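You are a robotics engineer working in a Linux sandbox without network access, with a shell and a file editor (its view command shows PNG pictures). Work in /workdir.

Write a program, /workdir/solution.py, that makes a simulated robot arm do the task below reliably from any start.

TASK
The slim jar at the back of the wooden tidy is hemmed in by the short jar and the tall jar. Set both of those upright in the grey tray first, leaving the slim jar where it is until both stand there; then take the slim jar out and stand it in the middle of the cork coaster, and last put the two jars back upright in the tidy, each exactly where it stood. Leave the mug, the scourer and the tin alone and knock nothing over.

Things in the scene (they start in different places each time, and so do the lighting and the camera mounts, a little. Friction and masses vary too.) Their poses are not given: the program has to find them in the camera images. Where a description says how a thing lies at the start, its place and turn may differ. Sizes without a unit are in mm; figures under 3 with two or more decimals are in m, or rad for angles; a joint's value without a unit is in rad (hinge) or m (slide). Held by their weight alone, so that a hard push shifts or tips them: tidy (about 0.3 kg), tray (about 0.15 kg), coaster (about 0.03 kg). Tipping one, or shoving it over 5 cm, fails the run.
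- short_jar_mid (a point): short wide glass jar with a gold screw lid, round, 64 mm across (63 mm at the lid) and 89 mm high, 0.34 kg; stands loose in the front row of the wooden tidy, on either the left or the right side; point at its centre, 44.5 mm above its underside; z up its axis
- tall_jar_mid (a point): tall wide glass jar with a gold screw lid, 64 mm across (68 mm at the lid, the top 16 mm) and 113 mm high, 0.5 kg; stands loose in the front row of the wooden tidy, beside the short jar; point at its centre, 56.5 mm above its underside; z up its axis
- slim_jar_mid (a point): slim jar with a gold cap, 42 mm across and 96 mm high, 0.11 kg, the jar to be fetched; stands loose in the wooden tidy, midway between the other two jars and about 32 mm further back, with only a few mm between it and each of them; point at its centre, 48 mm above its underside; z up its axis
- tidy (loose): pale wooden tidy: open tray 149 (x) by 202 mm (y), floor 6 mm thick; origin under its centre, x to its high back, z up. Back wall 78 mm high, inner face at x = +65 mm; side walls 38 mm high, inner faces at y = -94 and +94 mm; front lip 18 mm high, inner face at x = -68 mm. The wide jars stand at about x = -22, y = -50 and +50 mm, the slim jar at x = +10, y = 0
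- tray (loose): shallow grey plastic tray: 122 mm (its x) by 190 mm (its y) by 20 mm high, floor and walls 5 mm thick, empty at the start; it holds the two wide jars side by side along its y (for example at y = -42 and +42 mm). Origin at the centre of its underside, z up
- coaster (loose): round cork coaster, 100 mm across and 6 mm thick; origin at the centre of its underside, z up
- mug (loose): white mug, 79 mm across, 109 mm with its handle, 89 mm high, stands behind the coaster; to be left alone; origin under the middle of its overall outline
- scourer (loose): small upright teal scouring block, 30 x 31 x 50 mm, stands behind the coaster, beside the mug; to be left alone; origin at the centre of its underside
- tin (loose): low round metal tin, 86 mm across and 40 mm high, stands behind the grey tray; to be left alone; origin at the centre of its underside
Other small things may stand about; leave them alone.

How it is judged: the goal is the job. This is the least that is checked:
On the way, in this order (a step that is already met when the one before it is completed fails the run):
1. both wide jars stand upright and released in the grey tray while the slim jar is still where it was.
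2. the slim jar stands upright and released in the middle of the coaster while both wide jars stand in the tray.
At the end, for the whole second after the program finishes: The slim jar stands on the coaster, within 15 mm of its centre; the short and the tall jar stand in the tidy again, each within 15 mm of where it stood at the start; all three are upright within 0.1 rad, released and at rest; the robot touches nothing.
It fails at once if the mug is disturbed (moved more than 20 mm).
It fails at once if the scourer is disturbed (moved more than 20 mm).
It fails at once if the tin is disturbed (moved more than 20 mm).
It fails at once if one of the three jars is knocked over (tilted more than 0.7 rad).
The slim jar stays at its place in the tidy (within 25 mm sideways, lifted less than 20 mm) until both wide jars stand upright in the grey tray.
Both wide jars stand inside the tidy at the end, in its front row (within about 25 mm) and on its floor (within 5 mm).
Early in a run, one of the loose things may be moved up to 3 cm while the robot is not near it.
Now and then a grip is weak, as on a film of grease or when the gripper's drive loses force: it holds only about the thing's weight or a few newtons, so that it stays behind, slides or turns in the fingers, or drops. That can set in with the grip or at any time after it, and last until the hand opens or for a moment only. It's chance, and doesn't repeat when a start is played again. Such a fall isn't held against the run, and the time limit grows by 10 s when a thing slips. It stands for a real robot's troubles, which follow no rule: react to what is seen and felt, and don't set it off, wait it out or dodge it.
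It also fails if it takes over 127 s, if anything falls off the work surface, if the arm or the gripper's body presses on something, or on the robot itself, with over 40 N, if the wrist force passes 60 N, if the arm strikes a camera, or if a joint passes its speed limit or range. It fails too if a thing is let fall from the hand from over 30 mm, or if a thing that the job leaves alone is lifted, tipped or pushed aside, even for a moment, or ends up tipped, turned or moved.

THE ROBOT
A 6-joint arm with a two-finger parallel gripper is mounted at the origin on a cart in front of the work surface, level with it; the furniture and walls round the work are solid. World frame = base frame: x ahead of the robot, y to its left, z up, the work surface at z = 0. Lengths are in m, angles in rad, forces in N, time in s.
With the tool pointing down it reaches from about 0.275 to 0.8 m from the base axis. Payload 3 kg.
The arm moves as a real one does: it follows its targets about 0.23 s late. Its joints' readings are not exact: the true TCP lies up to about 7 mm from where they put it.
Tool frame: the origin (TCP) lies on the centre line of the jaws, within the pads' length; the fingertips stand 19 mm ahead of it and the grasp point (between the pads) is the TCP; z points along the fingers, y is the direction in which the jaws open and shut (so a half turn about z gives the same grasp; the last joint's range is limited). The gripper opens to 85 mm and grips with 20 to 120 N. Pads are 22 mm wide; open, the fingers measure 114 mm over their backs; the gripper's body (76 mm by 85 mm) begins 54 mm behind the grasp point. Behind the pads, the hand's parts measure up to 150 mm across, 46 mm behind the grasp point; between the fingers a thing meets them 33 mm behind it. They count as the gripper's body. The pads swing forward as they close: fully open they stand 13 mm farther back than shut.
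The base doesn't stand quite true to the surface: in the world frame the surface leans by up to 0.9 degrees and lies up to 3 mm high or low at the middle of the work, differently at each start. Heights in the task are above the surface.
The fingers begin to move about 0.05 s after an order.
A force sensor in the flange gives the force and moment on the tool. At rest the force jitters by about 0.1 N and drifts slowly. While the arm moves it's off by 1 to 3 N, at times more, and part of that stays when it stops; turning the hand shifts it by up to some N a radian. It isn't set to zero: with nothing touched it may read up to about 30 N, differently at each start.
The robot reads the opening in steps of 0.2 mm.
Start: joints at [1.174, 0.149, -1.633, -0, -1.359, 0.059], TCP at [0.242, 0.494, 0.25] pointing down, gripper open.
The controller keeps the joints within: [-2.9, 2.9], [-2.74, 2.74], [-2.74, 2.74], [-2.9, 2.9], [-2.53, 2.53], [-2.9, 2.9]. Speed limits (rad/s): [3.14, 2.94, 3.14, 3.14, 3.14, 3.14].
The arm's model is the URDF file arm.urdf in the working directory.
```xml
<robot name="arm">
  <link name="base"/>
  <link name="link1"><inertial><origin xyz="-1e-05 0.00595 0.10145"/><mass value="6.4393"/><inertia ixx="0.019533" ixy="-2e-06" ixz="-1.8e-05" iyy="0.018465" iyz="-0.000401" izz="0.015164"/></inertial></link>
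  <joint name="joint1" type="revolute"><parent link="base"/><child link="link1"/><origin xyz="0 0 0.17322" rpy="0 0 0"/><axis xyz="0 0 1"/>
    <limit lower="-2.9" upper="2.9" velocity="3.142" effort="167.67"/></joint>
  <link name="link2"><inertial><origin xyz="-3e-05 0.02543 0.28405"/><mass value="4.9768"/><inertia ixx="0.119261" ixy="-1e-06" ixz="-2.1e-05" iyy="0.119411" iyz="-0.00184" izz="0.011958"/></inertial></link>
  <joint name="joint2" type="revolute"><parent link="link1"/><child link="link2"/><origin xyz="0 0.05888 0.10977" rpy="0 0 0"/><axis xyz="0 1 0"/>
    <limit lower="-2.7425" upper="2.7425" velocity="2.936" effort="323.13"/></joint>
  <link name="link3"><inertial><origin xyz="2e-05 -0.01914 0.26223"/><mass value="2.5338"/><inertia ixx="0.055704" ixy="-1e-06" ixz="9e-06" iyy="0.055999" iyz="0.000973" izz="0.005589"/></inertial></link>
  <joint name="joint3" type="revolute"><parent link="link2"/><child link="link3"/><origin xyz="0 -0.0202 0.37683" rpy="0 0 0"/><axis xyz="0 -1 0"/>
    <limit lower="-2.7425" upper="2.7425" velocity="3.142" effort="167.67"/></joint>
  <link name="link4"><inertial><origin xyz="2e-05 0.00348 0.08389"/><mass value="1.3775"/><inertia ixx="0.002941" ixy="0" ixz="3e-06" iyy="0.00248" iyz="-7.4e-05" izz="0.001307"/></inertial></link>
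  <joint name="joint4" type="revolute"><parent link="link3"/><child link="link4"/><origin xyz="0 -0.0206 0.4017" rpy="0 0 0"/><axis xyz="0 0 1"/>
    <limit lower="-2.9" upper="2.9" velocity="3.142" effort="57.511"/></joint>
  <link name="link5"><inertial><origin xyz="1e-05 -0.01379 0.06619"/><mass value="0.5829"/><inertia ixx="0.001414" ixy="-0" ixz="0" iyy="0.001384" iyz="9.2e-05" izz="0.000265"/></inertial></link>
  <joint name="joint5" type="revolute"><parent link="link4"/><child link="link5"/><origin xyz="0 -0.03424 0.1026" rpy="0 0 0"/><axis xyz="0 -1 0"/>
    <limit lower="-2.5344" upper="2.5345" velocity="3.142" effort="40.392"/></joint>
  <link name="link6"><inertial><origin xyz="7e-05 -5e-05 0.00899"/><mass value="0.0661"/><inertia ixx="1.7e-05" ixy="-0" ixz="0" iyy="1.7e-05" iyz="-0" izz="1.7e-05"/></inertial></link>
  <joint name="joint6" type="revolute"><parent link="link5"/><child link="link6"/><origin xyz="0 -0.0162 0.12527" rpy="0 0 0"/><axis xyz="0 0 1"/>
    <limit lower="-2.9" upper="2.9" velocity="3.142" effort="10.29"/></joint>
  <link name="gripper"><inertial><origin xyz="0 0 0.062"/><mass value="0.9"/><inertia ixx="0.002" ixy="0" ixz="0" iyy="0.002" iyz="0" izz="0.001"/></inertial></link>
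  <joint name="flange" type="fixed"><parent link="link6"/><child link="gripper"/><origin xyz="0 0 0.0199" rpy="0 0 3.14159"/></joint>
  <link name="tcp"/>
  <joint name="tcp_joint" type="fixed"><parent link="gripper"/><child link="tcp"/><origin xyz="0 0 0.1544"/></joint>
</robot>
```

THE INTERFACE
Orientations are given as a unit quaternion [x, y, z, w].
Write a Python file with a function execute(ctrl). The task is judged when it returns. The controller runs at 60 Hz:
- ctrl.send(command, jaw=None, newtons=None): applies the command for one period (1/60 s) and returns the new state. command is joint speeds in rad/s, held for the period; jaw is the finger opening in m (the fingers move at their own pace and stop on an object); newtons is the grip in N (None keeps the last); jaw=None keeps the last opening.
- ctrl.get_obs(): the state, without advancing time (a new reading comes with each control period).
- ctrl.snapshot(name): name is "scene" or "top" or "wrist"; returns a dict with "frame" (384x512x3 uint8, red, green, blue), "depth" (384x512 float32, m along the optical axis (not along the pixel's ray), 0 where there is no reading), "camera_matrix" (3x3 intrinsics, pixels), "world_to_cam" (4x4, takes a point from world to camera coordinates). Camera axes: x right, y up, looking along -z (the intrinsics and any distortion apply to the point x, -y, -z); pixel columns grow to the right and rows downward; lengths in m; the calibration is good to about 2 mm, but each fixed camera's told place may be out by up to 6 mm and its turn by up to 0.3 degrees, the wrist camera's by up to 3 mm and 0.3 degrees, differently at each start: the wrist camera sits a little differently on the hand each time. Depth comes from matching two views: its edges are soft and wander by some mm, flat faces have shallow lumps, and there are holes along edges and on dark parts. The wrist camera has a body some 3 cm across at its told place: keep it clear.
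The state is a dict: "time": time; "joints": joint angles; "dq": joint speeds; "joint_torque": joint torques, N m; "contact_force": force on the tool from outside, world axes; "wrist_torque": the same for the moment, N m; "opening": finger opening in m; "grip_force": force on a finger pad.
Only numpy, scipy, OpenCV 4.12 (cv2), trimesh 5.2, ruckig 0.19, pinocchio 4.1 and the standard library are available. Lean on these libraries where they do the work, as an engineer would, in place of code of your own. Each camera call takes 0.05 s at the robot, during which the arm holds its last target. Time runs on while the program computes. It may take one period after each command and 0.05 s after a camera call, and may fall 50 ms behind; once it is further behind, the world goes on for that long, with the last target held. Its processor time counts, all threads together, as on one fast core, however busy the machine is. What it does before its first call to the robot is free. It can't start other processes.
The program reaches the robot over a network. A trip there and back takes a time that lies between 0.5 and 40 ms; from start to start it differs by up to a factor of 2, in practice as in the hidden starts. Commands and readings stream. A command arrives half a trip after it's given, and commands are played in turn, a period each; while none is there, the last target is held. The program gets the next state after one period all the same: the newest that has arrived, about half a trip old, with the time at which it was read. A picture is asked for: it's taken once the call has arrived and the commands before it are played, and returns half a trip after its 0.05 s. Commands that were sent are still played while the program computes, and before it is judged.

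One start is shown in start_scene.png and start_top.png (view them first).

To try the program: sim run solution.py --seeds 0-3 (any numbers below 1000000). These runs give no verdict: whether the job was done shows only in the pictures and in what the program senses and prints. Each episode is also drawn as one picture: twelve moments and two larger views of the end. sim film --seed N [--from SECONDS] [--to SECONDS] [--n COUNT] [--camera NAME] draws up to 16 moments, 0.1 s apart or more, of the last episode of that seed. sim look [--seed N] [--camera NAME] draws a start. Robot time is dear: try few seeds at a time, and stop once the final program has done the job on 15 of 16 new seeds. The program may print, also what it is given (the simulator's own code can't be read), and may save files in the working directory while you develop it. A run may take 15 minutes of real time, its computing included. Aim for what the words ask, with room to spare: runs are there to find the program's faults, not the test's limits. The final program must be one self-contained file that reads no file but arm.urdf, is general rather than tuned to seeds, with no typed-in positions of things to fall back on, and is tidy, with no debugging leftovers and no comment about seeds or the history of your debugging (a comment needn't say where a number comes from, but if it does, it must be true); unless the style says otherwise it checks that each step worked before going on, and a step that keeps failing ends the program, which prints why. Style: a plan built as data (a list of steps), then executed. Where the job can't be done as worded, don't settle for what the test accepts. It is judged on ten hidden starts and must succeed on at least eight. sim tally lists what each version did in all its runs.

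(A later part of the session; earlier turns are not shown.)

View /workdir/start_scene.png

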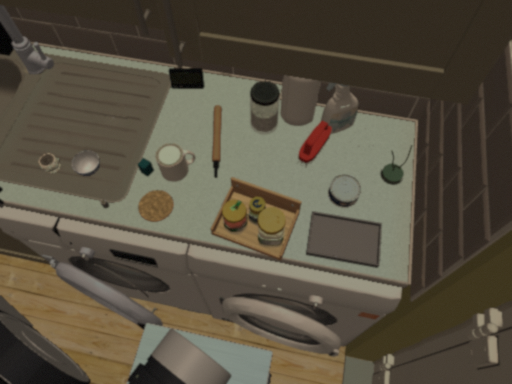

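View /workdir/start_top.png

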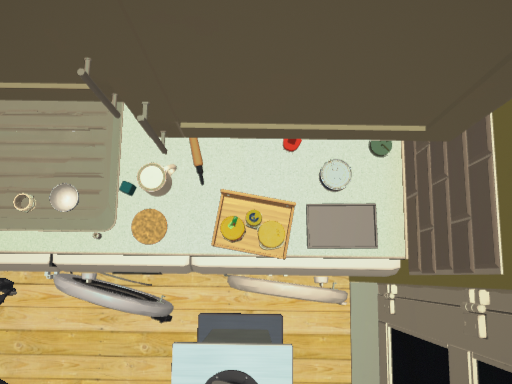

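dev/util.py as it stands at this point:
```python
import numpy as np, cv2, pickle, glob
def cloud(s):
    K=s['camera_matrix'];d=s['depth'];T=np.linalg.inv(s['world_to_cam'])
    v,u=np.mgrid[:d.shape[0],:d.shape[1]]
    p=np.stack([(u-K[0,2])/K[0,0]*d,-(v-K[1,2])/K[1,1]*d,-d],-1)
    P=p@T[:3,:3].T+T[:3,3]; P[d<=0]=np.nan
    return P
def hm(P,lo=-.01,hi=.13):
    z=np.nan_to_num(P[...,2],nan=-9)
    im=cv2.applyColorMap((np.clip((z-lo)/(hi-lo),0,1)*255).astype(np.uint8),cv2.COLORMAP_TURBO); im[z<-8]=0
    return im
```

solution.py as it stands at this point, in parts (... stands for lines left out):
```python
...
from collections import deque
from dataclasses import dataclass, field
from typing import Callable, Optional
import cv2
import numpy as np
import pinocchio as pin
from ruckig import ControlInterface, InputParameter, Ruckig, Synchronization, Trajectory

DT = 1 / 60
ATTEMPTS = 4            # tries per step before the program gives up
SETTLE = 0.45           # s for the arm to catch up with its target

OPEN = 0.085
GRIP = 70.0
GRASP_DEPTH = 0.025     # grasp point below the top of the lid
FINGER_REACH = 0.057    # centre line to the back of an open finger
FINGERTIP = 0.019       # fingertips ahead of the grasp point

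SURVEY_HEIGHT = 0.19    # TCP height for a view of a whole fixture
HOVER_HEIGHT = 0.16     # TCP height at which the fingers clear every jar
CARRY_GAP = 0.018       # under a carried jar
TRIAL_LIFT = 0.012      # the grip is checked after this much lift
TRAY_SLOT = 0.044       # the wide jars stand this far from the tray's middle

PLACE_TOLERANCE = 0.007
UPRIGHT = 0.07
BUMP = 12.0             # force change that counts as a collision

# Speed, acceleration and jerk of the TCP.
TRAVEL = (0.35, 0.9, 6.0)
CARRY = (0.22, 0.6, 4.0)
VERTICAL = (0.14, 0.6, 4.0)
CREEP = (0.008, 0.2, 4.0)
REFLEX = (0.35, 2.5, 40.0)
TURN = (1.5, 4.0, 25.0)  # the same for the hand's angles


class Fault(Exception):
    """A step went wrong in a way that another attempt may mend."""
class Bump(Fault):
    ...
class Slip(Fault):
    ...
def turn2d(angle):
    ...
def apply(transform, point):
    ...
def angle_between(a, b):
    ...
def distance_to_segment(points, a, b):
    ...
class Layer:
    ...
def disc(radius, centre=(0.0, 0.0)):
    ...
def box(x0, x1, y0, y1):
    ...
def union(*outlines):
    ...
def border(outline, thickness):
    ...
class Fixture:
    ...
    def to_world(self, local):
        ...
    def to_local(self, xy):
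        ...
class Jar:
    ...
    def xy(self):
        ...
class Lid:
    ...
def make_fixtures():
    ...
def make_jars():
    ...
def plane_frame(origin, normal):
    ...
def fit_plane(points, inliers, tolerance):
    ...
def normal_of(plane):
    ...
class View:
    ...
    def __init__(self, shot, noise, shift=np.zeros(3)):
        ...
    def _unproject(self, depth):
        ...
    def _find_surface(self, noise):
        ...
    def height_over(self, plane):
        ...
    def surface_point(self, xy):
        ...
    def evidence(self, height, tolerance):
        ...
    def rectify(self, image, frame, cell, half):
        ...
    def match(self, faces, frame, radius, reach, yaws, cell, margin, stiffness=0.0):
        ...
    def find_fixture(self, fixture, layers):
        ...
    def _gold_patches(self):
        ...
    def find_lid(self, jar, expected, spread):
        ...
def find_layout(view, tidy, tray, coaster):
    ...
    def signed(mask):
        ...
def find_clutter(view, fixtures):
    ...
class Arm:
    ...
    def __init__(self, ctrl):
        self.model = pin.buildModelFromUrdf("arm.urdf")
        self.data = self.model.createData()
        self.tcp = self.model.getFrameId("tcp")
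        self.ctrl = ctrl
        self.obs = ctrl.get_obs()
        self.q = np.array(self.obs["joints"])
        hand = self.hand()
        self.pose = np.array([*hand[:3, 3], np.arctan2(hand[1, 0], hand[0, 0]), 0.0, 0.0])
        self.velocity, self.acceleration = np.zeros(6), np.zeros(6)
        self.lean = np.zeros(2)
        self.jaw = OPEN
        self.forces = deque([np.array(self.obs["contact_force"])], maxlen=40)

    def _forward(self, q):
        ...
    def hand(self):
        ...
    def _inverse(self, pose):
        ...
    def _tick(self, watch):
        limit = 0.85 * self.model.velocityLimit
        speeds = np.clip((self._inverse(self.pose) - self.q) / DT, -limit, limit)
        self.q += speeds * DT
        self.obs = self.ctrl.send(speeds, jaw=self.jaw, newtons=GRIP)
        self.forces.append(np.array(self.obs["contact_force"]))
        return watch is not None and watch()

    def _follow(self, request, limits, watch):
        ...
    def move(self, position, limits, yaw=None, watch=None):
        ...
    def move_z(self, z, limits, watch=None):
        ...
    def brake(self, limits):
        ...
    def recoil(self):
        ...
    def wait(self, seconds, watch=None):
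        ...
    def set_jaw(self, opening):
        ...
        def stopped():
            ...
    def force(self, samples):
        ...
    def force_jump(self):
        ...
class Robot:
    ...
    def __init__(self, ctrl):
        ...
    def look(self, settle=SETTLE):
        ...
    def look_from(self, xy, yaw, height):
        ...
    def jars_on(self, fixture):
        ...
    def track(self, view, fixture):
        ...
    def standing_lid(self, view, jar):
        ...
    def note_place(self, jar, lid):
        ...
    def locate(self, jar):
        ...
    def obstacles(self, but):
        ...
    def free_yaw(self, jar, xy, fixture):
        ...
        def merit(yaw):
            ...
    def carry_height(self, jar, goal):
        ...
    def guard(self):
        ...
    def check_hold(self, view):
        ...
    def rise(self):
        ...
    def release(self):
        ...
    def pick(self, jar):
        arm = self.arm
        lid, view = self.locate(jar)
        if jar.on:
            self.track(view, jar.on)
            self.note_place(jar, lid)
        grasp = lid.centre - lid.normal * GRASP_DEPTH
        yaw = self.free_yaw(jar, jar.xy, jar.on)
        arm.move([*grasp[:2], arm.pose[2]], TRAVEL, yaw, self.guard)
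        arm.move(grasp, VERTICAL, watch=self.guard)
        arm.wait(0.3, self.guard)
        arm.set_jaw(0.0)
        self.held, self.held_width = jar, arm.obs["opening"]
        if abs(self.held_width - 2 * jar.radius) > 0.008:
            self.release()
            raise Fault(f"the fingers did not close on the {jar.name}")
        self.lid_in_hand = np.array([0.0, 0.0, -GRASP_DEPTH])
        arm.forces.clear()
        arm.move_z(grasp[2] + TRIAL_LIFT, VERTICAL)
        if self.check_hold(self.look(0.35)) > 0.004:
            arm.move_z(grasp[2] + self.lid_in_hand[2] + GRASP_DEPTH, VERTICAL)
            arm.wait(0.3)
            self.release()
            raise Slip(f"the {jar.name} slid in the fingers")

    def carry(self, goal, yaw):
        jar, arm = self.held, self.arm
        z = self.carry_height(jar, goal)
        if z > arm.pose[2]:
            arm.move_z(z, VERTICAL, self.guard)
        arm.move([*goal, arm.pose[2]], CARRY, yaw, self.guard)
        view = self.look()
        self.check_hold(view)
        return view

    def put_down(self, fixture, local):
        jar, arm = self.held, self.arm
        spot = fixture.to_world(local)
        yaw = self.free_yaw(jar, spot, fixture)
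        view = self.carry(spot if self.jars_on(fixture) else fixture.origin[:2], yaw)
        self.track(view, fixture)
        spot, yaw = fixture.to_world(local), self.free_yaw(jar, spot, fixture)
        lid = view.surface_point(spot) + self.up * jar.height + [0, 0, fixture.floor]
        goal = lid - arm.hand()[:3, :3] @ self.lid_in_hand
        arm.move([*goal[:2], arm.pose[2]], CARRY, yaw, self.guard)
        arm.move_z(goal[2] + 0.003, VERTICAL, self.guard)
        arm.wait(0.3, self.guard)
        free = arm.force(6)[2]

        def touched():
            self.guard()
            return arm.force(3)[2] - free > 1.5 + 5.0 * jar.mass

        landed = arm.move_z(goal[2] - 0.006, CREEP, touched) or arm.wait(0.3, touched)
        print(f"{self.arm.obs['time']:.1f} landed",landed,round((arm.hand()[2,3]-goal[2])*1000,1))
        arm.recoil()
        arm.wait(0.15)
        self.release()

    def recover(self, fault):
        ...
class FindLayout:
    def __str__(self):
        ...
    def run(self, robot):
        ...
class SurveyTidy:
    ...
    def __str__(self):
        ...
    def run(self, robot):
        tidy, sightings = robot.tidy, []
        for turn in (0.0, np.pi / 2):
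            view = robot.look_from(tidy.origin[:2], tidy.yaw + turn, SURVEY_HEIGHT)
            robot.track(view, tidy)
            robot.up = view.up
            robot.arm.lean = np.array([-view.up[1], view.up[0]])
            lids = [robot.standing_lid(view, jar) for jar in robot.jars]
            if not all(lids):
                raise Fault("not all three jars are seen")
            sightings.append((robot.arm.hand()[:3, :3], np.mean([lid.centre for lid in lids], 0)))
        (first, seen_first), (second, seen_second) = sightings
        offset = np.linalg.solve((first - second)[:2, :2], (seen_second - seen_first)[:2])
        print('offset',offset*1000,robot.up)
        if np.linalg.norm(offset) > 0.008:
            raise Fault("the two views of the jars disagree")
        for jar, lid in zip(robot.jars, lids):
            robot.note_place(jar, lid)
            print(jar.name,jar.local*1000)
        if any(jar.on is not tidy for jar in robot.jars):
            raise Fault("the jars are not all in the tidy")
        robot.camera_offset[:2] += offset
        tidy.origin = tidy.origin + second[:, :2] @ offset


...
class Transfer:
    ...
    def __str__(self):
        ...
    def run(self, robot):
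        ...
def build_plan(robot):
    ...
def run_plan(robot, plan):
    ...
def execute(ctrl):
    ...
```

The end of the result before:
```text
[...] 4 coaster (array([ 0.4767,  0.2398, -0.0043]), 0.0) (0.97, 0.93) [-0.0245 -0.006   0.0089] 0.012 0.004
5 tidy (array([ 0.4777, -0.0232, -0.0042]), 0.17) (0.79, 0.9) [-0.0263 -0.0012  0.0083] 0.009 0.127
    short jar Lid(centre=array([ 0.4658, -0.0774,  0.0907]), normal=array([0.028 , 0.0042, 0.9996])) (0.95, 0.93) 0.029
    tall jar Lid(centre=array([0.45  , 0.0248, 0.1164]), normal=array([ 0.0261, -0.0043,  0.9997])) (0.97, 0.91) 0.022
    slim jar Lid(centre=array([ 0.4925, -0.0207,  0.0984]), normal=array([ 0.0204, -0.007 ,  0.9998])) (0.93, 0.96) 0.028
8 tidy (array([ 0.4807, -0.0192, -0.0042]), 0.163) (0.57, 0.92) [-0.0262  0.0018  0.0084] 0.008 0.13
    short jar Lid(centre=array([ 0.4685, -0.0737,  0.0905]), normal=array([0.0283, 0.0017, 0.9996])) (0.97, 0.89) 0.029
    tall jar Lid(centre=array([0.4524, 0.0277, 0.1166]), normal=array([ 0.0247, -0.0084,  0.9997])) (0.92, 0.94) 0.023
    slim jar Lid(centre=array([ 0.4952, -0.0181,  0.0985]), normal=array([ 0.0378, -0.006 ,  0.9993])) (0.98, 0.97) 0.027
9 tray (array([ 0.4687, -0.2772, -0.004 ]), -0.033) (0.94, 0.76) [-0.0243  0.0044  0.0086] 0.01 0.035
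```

```bash
cd /workdir/dev; cat > v4.py <<'E'
from util import *
ims=[]
for f in sorted(glob.glob('/workdir/data/p1*')):
    sn,log=pickle.load(open(f,'rb'))
    row=[]
    for idx in ((0,1),(6,7)):
        P=np.concatenate([cloud(sn[i]).reshape(-1,3) for i in idx]);P=P[np.isfinite(P[:,0])]
        P=P[(P[:,2]>.3)&(P[:,2]<.62)&(P[:,0]>.25)&(P[:,0]<.7)&(abs(P[:,1])<.5)]
        P=P[np.argsort(P[:,2])]
        im=np.zeros((350,760,3),np.uint8);c=cv2.applyColorMap(((P[:,2]-.3)/.32*255).astype(np.uint8)[:,None],cv2.COLORMAP_TURBO)[:,0]
        im[((.7-P[:,0])*750).astype(int),((.5-P[:,1])*750).astype(int)]=c
        for x in (.6,.55,.5,.45): im[int((.7-x)*750),::6]=255
        for y in np.arange(-.4,.5,.1): im[::6,int((.5-y)*750)]=255
        row.append(im)
    ims.append(np.hstack(row))
cv2.imwrite('/workdir/pics/a.png',np.vstack(ims))
E
python3 v4.py
```

View /workdir/pics/a.png

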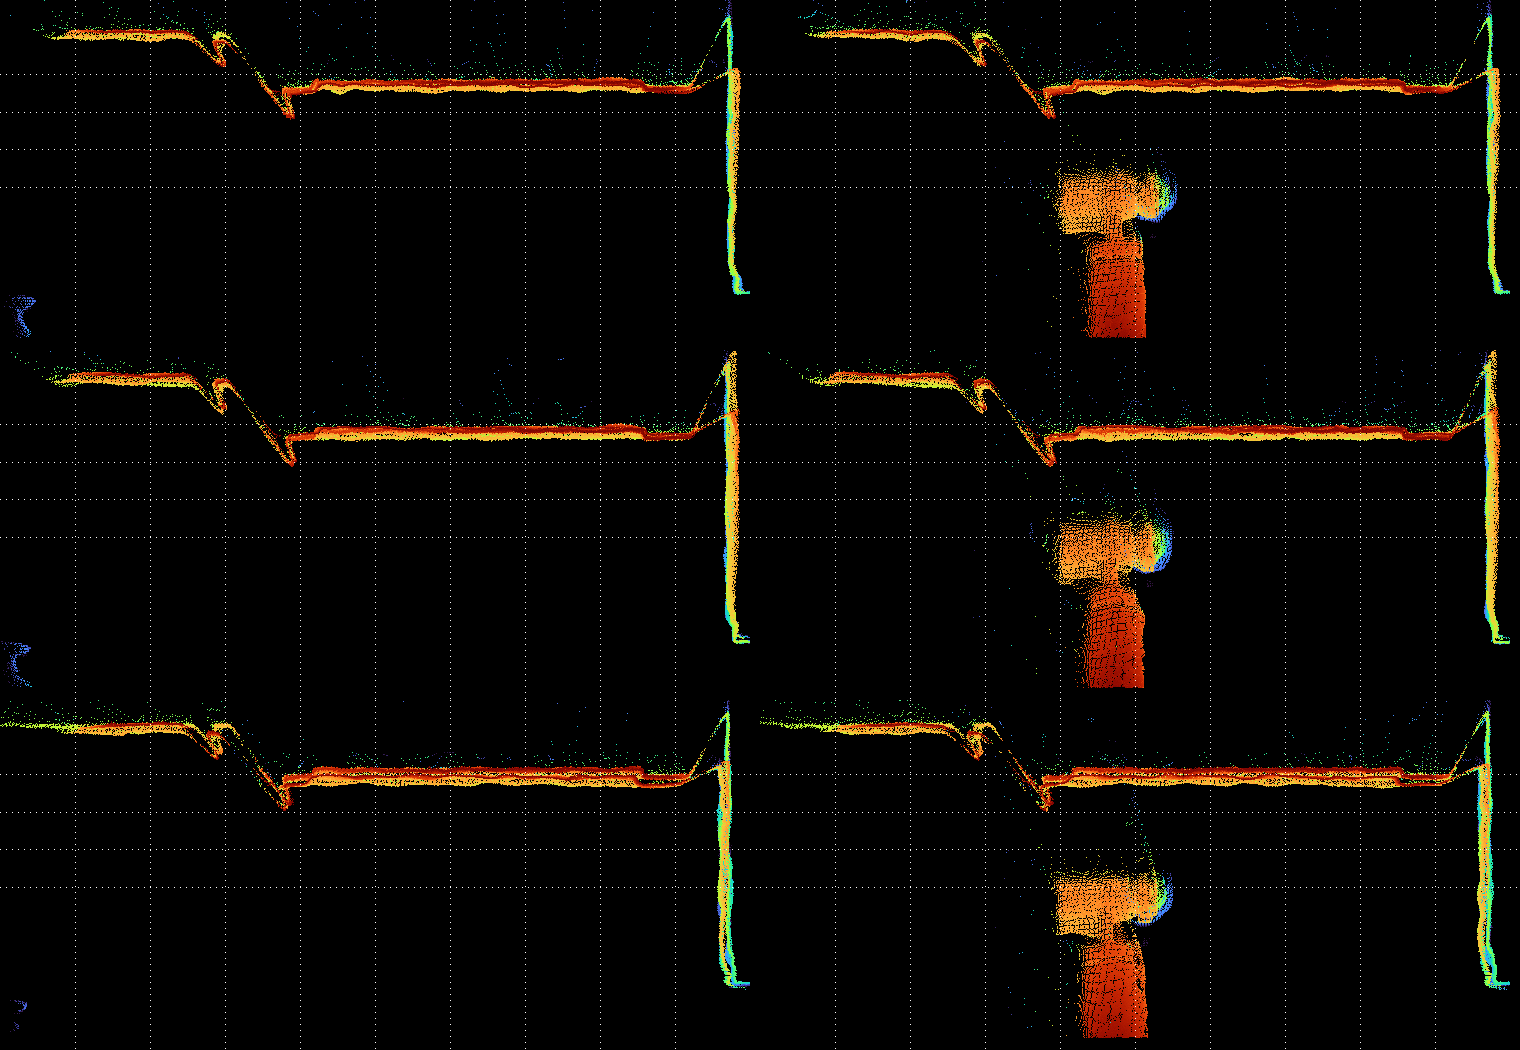

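```bash
cd /workdir; sed -i 's/^HOVER_HEIGHT = 0.16 /HOVER_HEIGHT = 0.15 /; s/^SURVEY_HEIGHT = 0.19 /SURVEY_HEIGHT = 0.18 /; s/robot.look_from(tidy.origin\[:2\], tidy.yaw + turn/robot.look_from(tidy.to_world((-0.02, 0.0)), tidy.yaw + turn/' solution.py
cat > dev/tail.py <<'E'


_execute = execute
def execute(ctrl):
    import pickle, time
    np.set_printoptions(suppress=True, precision=4, legacy='1.25')
    log, snaps = [], []
    class C:
        def send(s, c, jaw=None, newtons=None):
            o = ctrl.send(c, jaw=jaw, newtons=newtons); log.append((np.array(c), jaw, o)); return o
        def get_obs(s): return ctrl.get_obs()
        def snapshot(s, n):
            r = ctrl.snapshot(n); snaps.append((n, ctrl.get_obs(), r)); return r
    try:
        _execute(C())
    finally:
        name = '/workdir/data/r_%d.pkl' % (time.time() * 1000 % 1e9)
        print(name)
        pickle.dump((snaps, log), open(name, 'wb'))
E
cat > dev/run.sh <<'E'
cd /workdir; cat solution.py dev/tail.py > dev/logged.py; sim run dev/logged.py --seeds $1
E
bash dev/run.sh 1
```

```text
seed 1: stopped at 8.39 s: the force at the wrist passed 60 N (8.39 s, 0.65 s of it while the program computed)
  peaks (forces smoothed over 0.04 s; joint_speed as a share of its limit): {'wrist_N': 60.04, 'joint_speed': 0.47}
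  printed:
    [(array([ 0.487, -0.013,  0.005]), 0.21), (array([ 0.472, -0.313,  0.005]), 0.0), (array([0.482, 0.252, 0.005]), 0.0)] (0.9, 0.96, 1.0)
    2.6 track tidy [-6.  -6.  -8.7] -0.04 (0.64, 0.93)
    4.9 track tidy [-2.  -4.   0.1] 0.007 (0.67, 0.93)
    offset [0.0447 2.884 ] [0.026  0.0016 0.9997]
    short jar [-23.042  -51.1277]
    tall jar [-22.0922  52.3558]
    slim jar [11.559   0.0026]
    6.2 locate short jar [0.2 0.4] 0.005 (0.97, 0.93)
    6.2 track tidy [0.  1.  0.2] 0.0 (0.59, 0.93)
    /workdir/data/r_218577477.pkl
seed 1 drawn, picture: /workdir/pics/film_5_1.png
1 run
```

```bash
cd /workdir/dev; cat > lg.py <<'E'
import sys; sys.path.insert(0,'/workdir')
import os; os.chdir('/workdir')
from util import *
import pinocchio as pin
np.set_printoptions(suppress=True,precision=1,linewidth=200,legacy='1.25')
M=pin.buildModelFromUrdf('arm.urdf');D=M.createData();F=M.getFrameId('tcp')
def fk(q):
    pin.framesForwardKinematics(M,D,q);return D.oMf[F].homogeneous.copy()
if __name__=='__main__':
  sn,log=pickle.load(open('data/r_%s.pkl'%sys.argv[1],'rb'));a,b=map(float,sys.argv[2:4]);st=int(sys.argv[4]) if len(sys.argv)>4 else 1
  q=sn[0][1]['joints'].copy();f0=sn[0][1]['contact_force'];m0=sn[0][1]['wrist_torque']
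  for i,(c,j,o) in enumerate(log):
    q+=c/60
    if a<=o['time']<=b and i%st==0: print('%.2f'%o['time'],fk(q)[:3,3]*1000,fk(o['joints'])[:3,3]*1000,'F',o['contact_force']-f0,'M',(o['wrist_torque']-m0)*10,j,'%.1f %.1f'%(o['opening']*1000,o['grip_force']))
E
python3 lg.py 218577477 7.2 8.5 2; cd ..; sim film --seed 1 --from 7 --to 8.4 --n 6 --camera wrist
```

```text
7.22 [469.5 -76.6 110.6] [473.6 -77.6 141.5] F [2.1 3.  0.7] M [ 0.3 -0.6  0.6] 0.085 84.9 0.0
7.25 [469.5 -76.6 105.9] [474.1 -77.7 138.8] F [1.6 2.5 0.7] M [-0.1 -0.7  0.8] 0.085 84.9 0.0
7.28 [469.5 -76.6 101.3] [474.1 -77.7 135.3] F [2.  1.3 0.5] M [ 0.1 -0.6  0.8] 0.085 84.9 0.0
7.32 [469.5 -76.6  96.6] [473.7 -77.6 131.1] F [1.3 1.8 1.2] M [ 0.4 -0.6  0.5] 0.085 84.9 0.0
7.35 [469.5 -76.6  91.9] [473.1 -77.6 126.5] F [0.6 1.7 1. ] M [ 0.1 -0.5  0.5] 0.085 84.9 0.0
7.38 [469.5 -76.6  87.3] [472.4 -77.5 121.7] F [0.9 1.9 0.6] M [ 0.2 -0.4  0.6] 0.085 84.9 0.0
7.42 [469.5 -76.6  82.9] [471.8 -77.4 116.8] F [1.3 2.6 0. ] M [ 0.1 -0.3  0.6] 0.085 84.9 0.0
7.45 [469.5 -76.6  78.8] [471.3 -77.4 112. ] F [1.9 3.3 1.4] M [ 0.2 -0.4  0.6] 0.085 84.9 0.0
7.48 [469.5 -76.6  75.2] [471.  -77.4 107.2] F [2.  2.9 1.2] M [ 0.3 -0.5  0.6] 0.085 84.9 0.0
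7.52 [469.5 -76.6  72.2] [470.7 -77.3 102.5] F [1.3 2.7 1.3] M [ 0.3 -0.5  0.7] 0.085 84.9 0.0
7.55 [469.5 -76.6  69.9] [470.6 -77.3  97.8] F [1.3 1.8 0.2] M [ 0.1 -0.5  0.5] 0.085 84.9 0.0
7.58 [469.5 -76.6  68.3] [470.5 -77.3  93.3] F [1.6 2.8 0.2] M [ 0.1 -0.5  0.4] 0.085 84.9 0.0
7.62 [469.5 -76.6  67.2] [470.3 -77.3  89. ] F [ 1.2  2.7 -1.1] M [ 0.2 -0.6  0.6] 0.085 84.9 0.0
7.65 [469.5 -76.6  66.7] [470.2 -77.3  85. ] F [1.9 1.4 0.3] M [ 0.1 -0.8  0.5] 0.085 84.9 0.0
7.68 [469.5 -76.6  66.5] [470.  -77.2  81.3] F [2.2 1.3 0.6] M [ 0.1 -0.4  0.4] 0.085 84.9 0.0
7.72 [469.5 -76.6  66.4] [469.9 -77.2  78.1] F [2.3 2.8 0.9] M [ 0.2 -0.5  0.5] 0.085 84.9 0.0
7.75 [469.5 -76.6  66.4] [469.7 -77.2  75.4] F [2.  1.4 1.4] M [ 0.1 -0.6  0.5] 0.085 84.9 0.0
7.78 [469.5 -76.6  66.4] [469.6 -77.2  73.2] F [1.9 1.8 0.9] M [ 0.3 -0.4  0.6] 0.085 84.9 0.0
7.82 [469.5 -76.6  66.4] [469.6 -77.2  71.5] F [1.3 2.9 1.4] M [ 0.1 -0.3  0.4] 0.085 84.9 0.0
7.85 [469.5 -76.6  66.4] [469.6 -77.2  70.2] F [ 1.4  3.4 -0. ] M [-0.  -0.5  0.5] 0.085 84.9 0.0
7.88 [469.5 -76.6  66.4] [469.6 -77.2  69.3] F [ 2.2  2.7 -0.1] M [ 0.1 -0.6  0.4] 0.085 84.9 0.0
7.92 [469.5 -76.6  66.4] [469.7 -77.2  68.8] F [1.5 2.2 0.2] M [-0.1 -0.4  0.5] 0.085 84.9 0.0
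7.95 [469.5 -76.6  66.4] [469.8 -77.2  68.4] F [2.5 2.3 0.6] M [-0.  -0.5  0.4] 0.085 84.9 0.0
7.98 [469.5 -76.6  66.4] [469.9 -77.2  68.1] F [2.3 2.2 0.8] M [ 0.3 -0.6  0.2] 0.085 84.9 0.0
8.02 [469.5 -76.6  66.4] [470.  -77.4  67.9] F [2.4 2.5 0.9] M [ 0.1 -0.7  0.4] 0.085 84.9 0.0
8.05 [469.5 -76.6  66.4] [470.  -77.5  67.8] F [2.  2.6 0.5] M [-0.  -0.7  0.5] 0.0 84.9 0.0
8.08 [469.5 -76.6  66.4] [470.  -77.6  67.7] F [2.2 2.4 0.9] M [ 0.1 -0.5  0.4] 0.0 84.9 0.0
8.12 [469.5 -76.6  66.4] [470.  -77.6  67.6] F [2.2 2.5 1. ] M [ 0.3 -0.4  0.4] 0.0 84.5 0.0
8.15 [469.5 -76.6  66.4] [470.  -77.6  67.5] F [2.3 2.6 0.9] M [ 0.2 -0.5  0.4] 0.0 80.5 0.0
8.18 [469.5 -76.6  66.4] [470.  -77.6  67.4] F [2.6 2.6 0.8] M [ 0.2 -0.6  0.4] 0.0 76.0 0.0
8.22 [469.5 -76.6  66.4] [470.  -77.5  67.3] F [2.4 2.9 0.5] M [-0.  -0.5  0.5] 0.0 71.6 0.0
8.25 [469.5 -76.6  66.4] [470.  -77.5  67.3] F [2.  2.8 1.2] M [ 0.5 -1.7  0.4] 0.0 66.9 0.4
8.28 [469.5 -76.6  66.4] [470.5 -77.7  67.9] F [-6.1  3.9 59.8] M [ 2.  15.6  0.4] 0.0 62.9 64.4
8.32 [469.5 -76.6  66.4] [470.6 -77.7  68. ] F [-5.2  8.7 63. ] M [12.  13.9  0.1] 0.0 62.7 61.0
8.35 [469.5 -76.6  66.4] [470.6 -77.8  68. ] F [-3.9  7.6 62. ] M [ 9.8 11.8  0.3] 0.0 62.7 61.2
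picture: /workdir/pics/part_0_1.png
```

```bash
cd /workdir; python3 - <<'E'
s=open('solution.py').read()
s=s.replace("GRIP = 70.0\n","""LIGHT_GRIP = 20.0       # for a jar that stands: the closing pads press it down
FIRM_GRIP = 60.0        # for a jar in the air
""")
s=s.replace("self.jaw = OPEN\n","self.jaw, self.grip = OPEN, LIGHT_GRIP\n").replace("newtons=GRIP","newtons=self.grip")
s=s.replace("""        arm.set_jaw(0.0)
""","""        arm.grip = LIGHT_GRIP
        arm.set_jaw(0.0)
""")
s=s.replace("""        z = self.carry_height(jar, goal)
""","""        arm.grip = FIRM_GRIP
        z = self.carry_height(jar, goal)
""")
s=s.replace("""        arm.move_z(goal[2] + 0.003, VERTICAL, self.guard)
""","""        arm.move_z(goal[2] + 0.002, VERTICAL, self.guard)
        arm.grip = LIGHT_GRIP
""")
s=s.replace("CREEP = (0.008,","CREEP = (0.005,").replace("goal[2] - 0.006, CREEP","goal[2] - 0.005, CREEP")
open('solution.py','w').write(s)
E
bash dev/run.sh 1
```

```text
seed 1: stopped at 28.39 s: the force at the wrist passed 60 N (28.39 s, 0.82 s of it while the program computed)
  peaks (forces smoothed over 0.04 s; joint_speed as a share of its limit): {'wrist_N': 61.14, 'joint_speed': 0.47}
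  printed:
    [(array([ 0.487, -0.013,  0.005]), 0.21), (array([ 0.472, -0.313,  0.005]), 0.0), (array([0.482, 0.252, 0.005]), 0.0)] (0.9, 0.96, 1.0)
    2.7 track tidy [-6.  -6.  -8.7] -0.04 (0.64, 0.94)
    4.9 track tidy [-2.  -4.   0.1] 0.007 (0.67, 0.93)
    offset [0.0839 2.8333] [0.0264 0.0015 0.9996]
    short jar [-23.1742 -51.4501]
    tall jar [-21.9656  52.4271]
    slim jar [12.0889 -0.0435]
    6.2 locate short jar [0.6 0.8] 0.005 (0.97, 0.94)
    6.2 track tidy [0.  1.  0.3] 0.0 (0.59, 0.94)
    move the short jar to the tray: the hand ran into something (at 8.8 s)
    12.2 hold [  0.7   0.1 -23.2] 0.006 (0.67, 0.83) 62.2 67
    12.2 track tray [ 1.  14.  -8.1] -0.033 (0.68, 0.81)
    14.9 landed True 0.2
    17.3 locate short jar [-1.9 -0.1] 0.004 (0.97, 0.93)
    move the short jar to the tray: done, 1.3 mm from its spot
    19.4 locate tall jar [-0.7 -1. ] 0.003 (0.97, 0.96)
    19.4 track tidy [ 0.  -1.  -0.1] 0.0 (0.72, 0.88)
    move the tall jar to the tray: the hand ran into something (at 21.8 s)
    26.0 hold [ -0.2  -0.2 -24.1] 0.007 (0.59, 0.85) 66.2 68
    26.0 track tray [25.  52.  -0.9] 0.179 (0.63, 0.57)
    move the tall jar to the tray: the hand ran into something (at 28.4 s)
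    /workdir/data/r_218649029.pkl
seed 1 drawn, picture: /workdir/pics/film_6_1.png
1 run
```

```bash
cd /workdir/dev; python3 lg.py 218649029 8.1 9.3 2;echo; python3 lg.py 218649029 14.0 15.8 3; echo;  python3 lg.py 218649029 21.2 22.2 3; cat > sv.py <<'E'
import sys
from util import *
sn,log=pickle.load(open('/workdir/data/r_%s.pkl'%sys.argv[1],'rb'))
print([(i,round(s[1]['time'],1)) for i,s in enumerate(sn)])
ims=[np.hstack([sn[int(i)][2]['frame'][...,::-1],hm(cloud(sn[int(i)][2])),hm(cloud(sn[int(i)][2]),-.01,.03)]) for i in sys.argv[2:]]
cv2.imwrite('/workdir/pics/a.png',np.vstack(ims))
E
python3 sv.py 218649029 4 5 7
```

View /workdir/pics/a.png

```text
8.12 [469.7 -76.6  66.4] [470.4 -77.   67.4] F [2.2 2.5 1.1] M [ 0.2 -0.6  0.5] 0.0 73.9 0.0
8.15 [469.7 -76.6  66.4] [470.4 -76.9  67.3] F [2.4 2.6 1.1] M [ 0.2 -0.5  0.5] 0.0 69.3 0.0
8.18 [469.7 -76.6  66.4] [470.4 -76.9  67.4] F [-2.4  3.1 24.6] M [1.3 8.7 0. ] 0.0 65.1 19.0
8.22 [469.7 -76.6  66.4] [470.5 -76.9  67.4] F [ 2.5  2.7 24.6] M [-0.6  0.5  0.7] 0.0 64.8 17.4
8.25 [469.7 -76.6  66.4] [470.5 -76.9  67.5] F [ 2.1  2.2 24.5] M [-1.3  1.1  0.4] 0.0 64.8 17.3
8.28 [469.7 -76.6  66.4] [470.5 -76.9  67.5] F [ 2.   2.3 24.5] M [-1.5  1.3  0.5] 0.0 64.8 17.3
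8.32 [469.7 -76.6  66.4] [470.5 -76.9  67.5] F [ 1.9  2.2 24.4] M [-1.4  1.4  0.4] 0.0 64.8 17.3
8.35 [469.7 -76.6  66.6] [470.5 -76.9  67.5] F [ 2.   2.1 24.5] M [-1.4  1.2  0.4] 0.0 64.8 17.3
8.38 [469.7 -76.6  67.1] [470.5 -76.9  67.5] F [ 2.1  2.2 24.5] M [-1.4  1.1  0.4] 0.0 64.8 17.3
8.42 [469.7 -76.6  68. ] [470.5 -76.9  67.5] F [ 2.   2.1 24.6] M [-1.6  1.3  0.6] 0.0 64.8 17.3
8.45 [469.7 -76.6  69.3] [470.5 -76.9  67.5] F [ 2.1  2.3 24.4] M [-1.4  1.2  0.5] 0.0 64.8 17.3
8.48 [469.7 -76.6  70.9] [470.5 -76.9  67.5] F [ 2.1  2.2 24.4] M [-1.5  1.4  0.3] 0.0 64.8 17.3
8.52 [469.7 -76.6  72.6] [470.5 -76.9  67.5] F [ 1.8  2.2 24.6] M [-1.5  1.2  0.3] 0.0 64.8 17.3
8.55 [469.7 -76.6  74.3] [470.5 -76.9  67.5] F [ 2.1  2.3 24.6] M [-1.5  1.1  0.6] 0.0 64.8 17.3
8.58 [469.7 -76.6  75.9] [470.5 -76.9  67.5] F [ 2.   2.2 24.5] M [-1.5  1.2  0.3] 0.0 64.8 17.3
8.62 [469.7 -76.6  77.1] [470.5 -76.9  67.5] F [ 1.9  2.1 24.5] M [-1.6  1.3  0.4] 0.0 64.8 17.3
8.65 [469.7 -76.6  77.9] [470.5 -76.9  67.5] F [ 2.   2.2 24.3] M [-1.4  1.3  0.4] 0.0 64.8 17.3
8.68 [469.7 -76.6  78.3] [470.5 -76.9  67.6] F [ 4.9  1.7 17.2] M [-2.3 -4.7  0.5] 0.0 64.8 17.7
8.72 [469.7 -76.6  78.4] [470.2 -76.8  67.9] F [3.6 2.8 6.2] M [ 0.1 -3.1  0.6] 0.0 64.6 20.5
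8.75 [469.7 -76.6  78.4] [469.4 -76.8  68.2] F [ 2.2  3.1 -2.6] M [0.2 0.  0.5] 0.0 64.4 22.7
8.78 [469.7 -76.6  78.4] [468.6 -76.7  68.8] F [ 2.5  3.5 -2.8] M [-0.  -0.5  0.5] 0.0 64.4 22.7
8.82 [469.7 -76.6  77.6] [467.9 -76.6  69.5] F [ 2.1  2.4 -2.1] M [ 0.2 -0.6  0.5] 0.0 64.4 22.7
8.85 [469.5 -76.6  75. ] [467.3 -76.6  70.3] F [ 1.9  2.5 -2.1] M [ 0.1 -0.4  0.7] 0.0 64.4 22.7
8.88 [469.3 -76.7  71.8] [467.1 -76.6  71.2] F [ 1.4  2.5 -2.2] M [ 0.1 -0.5  0.6] 0.0 64.4 22.7
8.92 [469.1 -76.8  69.3] [467.  -76.6  72.1] F [ 0.7  3.  -2.4] M [ 0.2 -0.4  0.6] 0.0 64.4 22.7
8.95 [469.1 -76.8  68.5] [467.2 -76.6  72.7] F [ 1.3  2.9 -2.7] M [-0.1 -0.4  0.5] 0.0 64.4 22.7
8.98 [469.1 -76.8  68.5] [467.3 -76.6  73. ] F [ 1.6  3.1 -2.5] M [ 0.  -0.7  0.6] 0.0 64.4 22.7
9.02 [469.1 -76.8  68.6] [467.3 -76.6  73. ] F [ 1.4  2.9 -3.5] M [-0.1 -0.1  0.6] 0.0 64.4 22.7
9.05 [469.1 -76.8  68.9] [467.3 -76.6  73. ] F [ 1.9  3.  -3. ] M [-0.  -0.6  0.5] 0.0 64.4 22.7
9.08 [469.1 -76.8  69.6] [467.4 -76.6  73. ] F [ 1.6  2.8 -2.9] M [ 0.1 -0.2  0.5] 0.0 64.4 22.7
9.12 [469.1 -76.8  70.8] [467.9 -76.7  73. ] F [ 1.1  2.5 -2.5] M [ 0.2 -0.3  0.6] 0.0 64.4 22.7
9.15 [469.1 -76.8  72.6] [468.7 -76.7  73. ] F [ 2.   2.5 -1.9] M [ 0.1 -0.8  0.6] 0.0 64.4 22.7
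9.18 [469.1 -76.8  75.1] [469.4 -76.8  73. ] F [ 2.3  2.8 -2.1] M [ 0.1 -0.9  0.6] 0.0 64.4 22.7
9.22 [469.1 -76.8  78.3] [469.8 -76.8  72.9] F [ 2.2  2.8 -1.8] M [ 0.1 -1.   0.6] 0.0 64.4 22.7
9.25 [469.1 -76.8  82. ] [469.8 -76.8  72.9] F [ 1.9  3.1 -2.1] M [ 0.1 -0.3  0.6] 0.0 64.4 22.7
9.28 [469.1 -76.8  86.2] [469.8 -76.8  73. ] F [ 1.9  3.1 -2.2] M [ 0.1 -0.6  0.5] 0.0 64.4 22.7

14.02 [ 472.7 -343.9   69.6] [ 472.9 -344.2   71.9] F [ 1.7  1.8 -2.6] M [ 0.2 -0.4  0.4] 0.0 62.2 66.8
14.07 [ 472.7 -343.9   69.6] [ 473.  -344.3   71.4] F [ 1.4  1.9 -1.8] M [ 0.2 -0.4  0.5] 0.0 62.2 66.8
14.12 [ 472.7 -343.9   69.6] [ 473.1 -344.3   71.2] F [ 1.7  2.  -2.1] M [ 0.1 -0.5  0.3] 0.0 62.2 66.8
14.17 [ 472.7 -343.9   69.5] [ 473.2 -344.4   71. ] F [ 1.8  2.1 -1.5] M [ 0.1 -0.5  0.4] 0.0 62.2 66.8
14.22 [ 472.7 -343.9   69.3] [ 473.2 -344.4   70.8] F [ 1.8  2.1 -2.1] M [ 0.2 -0.4  0.1] 0.0 62.2 66.8
14.27 [ 472.7 -343.9   69.1] [ 473.2 -344.4   70.7] F [ 1.7  2.2 -1.9] M [ 0.1 -0.4  0.5] 0.0 62.2 66.8
14.32 [ 472.7 -343.9   68.8] [ 473.1 -344.3   70.5] F [ 1.3  2.2 -2. ] M [ 0.  -0.6  0.3] 0.0 62.2 66.8
14.37 [ 472.7 -343.9   68.6] [ 473.1 -344.3   70.3] F [ 1.2  2.2 -2. ] M [ 0.1 -0.5  0.4] 0.0 62.2 66.8
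14.42 [ 472.7 -343.9   68.3] [ 473.1 -344.3   70.1] F [ 1.1  2.1 -2.3] M [ 0.3 -0.5  0.3] 0.0 62.2 66.8
14.47 [ 472.7 -343.9   68.1] [ 473.1 -344.3   69.9] F [ 1.1  2.6 -2.4] M [ 0.1 -0.4  0.5] 0.0 62.2 66.8
14.52 [ 472.7 -343.9   67.8] [ 473.1 -344.3   69.6] F [ 1.   2.4 -2.3] M [ 0.1 -0.3  0.4] 0.0 62.2 66.8
14.57 [ 472.7 -343.9   67.6] [ 473.  -344.3   69.3] F [ 1.   2.3 -2.4] M [ 0.1 -0.5  0.3] 0.0 62.2 66.8
14.62 [ 472.7 -343.9   67.3] [ 473.  -344.3   69.1] F [ 1.4  2.6 -2.4] M [-0.1 -0.3  0.5] 0.0 62.2 66.8
14.67 [ 472.7 -343.9   67.1] [ 473.  -344.2   68.8] F [ 1.6  2.4 -2.2] M [ 0.  -0.4  0.4] 0.0 62.2 66.8
14.72 [ 472.7 -343.9   66.8] [ 473.  -344.2   68.6] F [ 1.5  2.3 -1.9] M [ 0.2 -0.5  0.3] 0.0 62.2 66.8
14.77 [ 472.7 -343.9   66.6] [ 473.  -344.2   68.3] F [ 1.6  2.4 -2.2] M [ 0.2 -0.3  0.5] 0.0 62.2 66.8
14.82 [ 472.7 -343.9   66.3] [ 473.  -344.2   68.1] F [ 1.5  2.  -2.2] M [ 0.1 -0.5  0.4] 0.0 62.2 66.8
14.87 [ 472.7 -343.9   66.1] [ 473.  -344.2   67.8] F [ 1.2  2.3 -0.9] M [ 0.  -0.4  0.4] 0.0 62.2 66.9
14.92 [ 472.7 -343.9   65.8] [ 473.1 -344.3   67.7] F [0.7 2.3 3.1] M [0.4 0.8 0.4] 0.0 62.2 67.3
14.97 [ 472.8 -344.1   66.3] [ 473.1 -344.3   67.7] F [0.4 2.  4.6] M [0.7 0.9 0.6] 0.0 62.2 67.5
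15.02 [ 473.  -344.3   67.7] [ 473.2 -344.4   67.6] F [0.2 1.4 6.7] M [0.8 1.6 0.4] 0.0 62.2 67.7
15.07 [ 473.1 -344.3   67.7] [ 473.2 -344.4   67.6] F [-0.1  1.8  8.8] M [0.8 1.8 0.6] 0.0 62.2 68.0
15.12 [ 473.1 -344.3   67.7] [ 473.2 -344.4   67.6] F [-0.4  1.9  8.8] M [0.7 1.8 0.7] 0.0 62.2 68.1
15.17 [ 473.1 -344.3   67.7] [ 473.2 -344.4   67.6] F [-0.3  1.8  8.9] M [0.8 1.7 0.6] 0.0 62.2 68.1
15.22 [ 473.1 -344.3   67.7] [ 473.2 -344.4   67.6] F [-0.3  1.9  8.8] M [0.8 1.9 0.6] 0.085 62.2 68.1
15.27 [ 473.1 -344.3   67.7] [ 473.2 -344.4   67.6] F [-0.3  1.8  8.9] M [0.7 1.8 0.6] 0.085 62.2 68.1
15.32 [ 473.1 -344.3   67.7] [ 473.2 -344.4   67.4] F [ 1.6  2.3 -0.5] M [-0.1 -0.3  0.4] 0.085 66.9 0.1
15.37 [ 473.1 -344.3   67.7] [ 473.2 -344.4   67.5] F [1.6 1.5 0.3] M [ 0.1 -0.4  0.4] 0.085 73.9 0.0
15.42 [ 473.1 -344.3   67.7] [ 473.2 -344.4   67.4] F [1.6 1.8 0.3] M [ 0.2 -0.4  0.3] 0.085 80.5 0.0
15.47 [ 473.1 -344.3   67.7] [ 473.2 -344.4   67.5] F [1.6 1.7 0.3] M [ 0.1 -0.1  0.2] 0.085 84.7 0.0
15.52 [ 473.1 -344.3   67.7] [ 473.2 -344.4   67.4] F [1.7 1.9 0.2] M [-0.1 -0.5  0.2] 0.085 84.9 0.0
15.57 [ 473.1 -344.3   67.7] [ 473.2 -344.4   67.5] F [1.6 1.9 0.1] M [ 0.1 -0.3  0.2] 0.085 84.9 0.0
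15.62 [ 473.1 -344.3   67.8] [ 473.2 -344.4   67.5] F [1.6 1.8 0.2] M [ 0.1 -0.4  0.2] 0.085 84.9 0.0
15.67 [ 473.1 -344.3   68.4] [ 473.2 -344.4   67.5] F [1.5 1.8 0.1] M [ 0.1 -0.3  0.4] 0.085 84.9 0.0
15.72 [ 473.1 -344.3   70. ] [ 473.2 -344.4   67.5] F [1.7 1.9 0.1] M [ 0.1 -0.5  0.3] 0.085 84.9 0.0
15.77 [ 473.1 -344.3   73. ] [ 473.2 -344.4   67.5] F [1.7 1.9 0.2] M [ 0.1 -0.4  0.3] 0.085 84.9 0.0

21.21 [452.1  25.2  92. ] [452.7  26.   92.8] F [ 2.3  2.3 -0.2] M [-0.  -0.5  0.4] 0.0 69.3 0.0
21.26 [452.1  25.2  92. ] [452.8  25.7  92.9] F [ 2.7  4.9 10.3] M [ 2.8 -1.   0.6] 0.0 67.2 21.5
21.31 [452.1  25.2  92. ] [452.8  25.6  92.9] F [ 2.1  5.1 11.1] M [3.3 0.2 0.5] 0.0 67.2 21.5
21.36 [452.1  25.2  92. ] [452.8  25.6  92.9] F [ 2.   5.3 10.8] M [3.4 0.3 0.6] 0.0 67.2 21.5
21.41 [452.1  25.2  92.4] [452.8  25.5  92.9] F [ 2.1  5.3 10.9] M [3.6 0.5 0.4] 0.0 67.2 21.5
21.46 [452.1  25.2  93.5] [452.8  25.5  92.9] F [ 1.8  5.4 11.2] M [3.6 0.4 0.6] 0.0 67.2 21.5
21.51 [452.1  25.2  95.6] [452.8  25.5  92.9] F [ 1.9  5.2 11.1] M [3.5 0.4 0.5] 0.0 67.2 21.5
21.56 [452.1  25.2  98.2] [452.8  25.5  92.9] F [ 2.   5.3 11.2] M [3.7 0.4 0.4] 0.0 67.2 21.5
21.61 [452.1  25.2 100.7] [452.8  25.5  92.9] F [ 1.8  5.3 11.4] M [3.7 0.5 0.5] 0.0 67.2 21.5
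21.66 [452.1  25.2 102.7] [452.8  25.5  92.9] F [ 1.9  5.4 11.1] M [3.6 0.2 0.6] 0.0 67.2 21.5
21.71 [452.1  25.2 103.7] [452.8  25.5  92.9] F [ 2.6  5.4 10.9] M [ 3.7 -1.   0.7] 0.0 67.2 21.5
21.76 [452.1  25.2 104. ] [452.2  25.4  93. ] F [3.7 3.1 0.6] M [ 0.6 -4.4  0.3] 0.0 67.2 22.3
21.81 [452.1  25.2 104. ] [450.9  25.3  93.5] F [ 2.8  3.2 -4.3] M [ 0.3 -1.   0.3] 0.0 67.2 23.9
21.86 [452.   25.2 103.1] [449.5  25.1  94.6] F [ 1.6  3.2 -4.2] M [ 0.2 -0.3  0.7] 0.0 67.2 23.9
21.91 [451.5  25.2  98.9] [448.7  25.   95.9] F [ 0.9  2.3 -5. ] M [ 0.1 -0.3  0.4] 0.0 67.2 23.9
21.96 [451.   25.3  94.5] [448.7  25.   97.2] F [ 1.1  2.6 -5.6] M [ 0.1 -0.4  0.6] 0.0 67.2 23.9
22.01 [450.9  25.3  93.5] [448.9  25.   98.1] F [ 2.1  2.7 -5.7] M [-0.1 -1.1  0.7] 0.0 67.2 23.9
22.06 [450.9  25.3  93.5] [448.9  25.   98.2] F [ 1.6  2.5 -6.4] M [-0.3 -0.6  0.5] 0.0 67.2 23.9
22.11 [450.9  25.3  93.9] [449.   25.   98.2] F [ 1.3  2.6 -6.2] M [-0.2  0.5  0.5] 0.0 67.2 23.9
22.16 [450.9  25.3  95.1] [449.9  25.2  98.2] F [ 1.8  2.8 -5.9] M [ 0.  -0.   0.5] 0.0 67.2 23.9
[(0, 0.1), (1, 2.8), (2, 5.0), (3, 6.3), (4, 12.2), (5, 17.4), (6, 19.5), (7, 26.1)]
```

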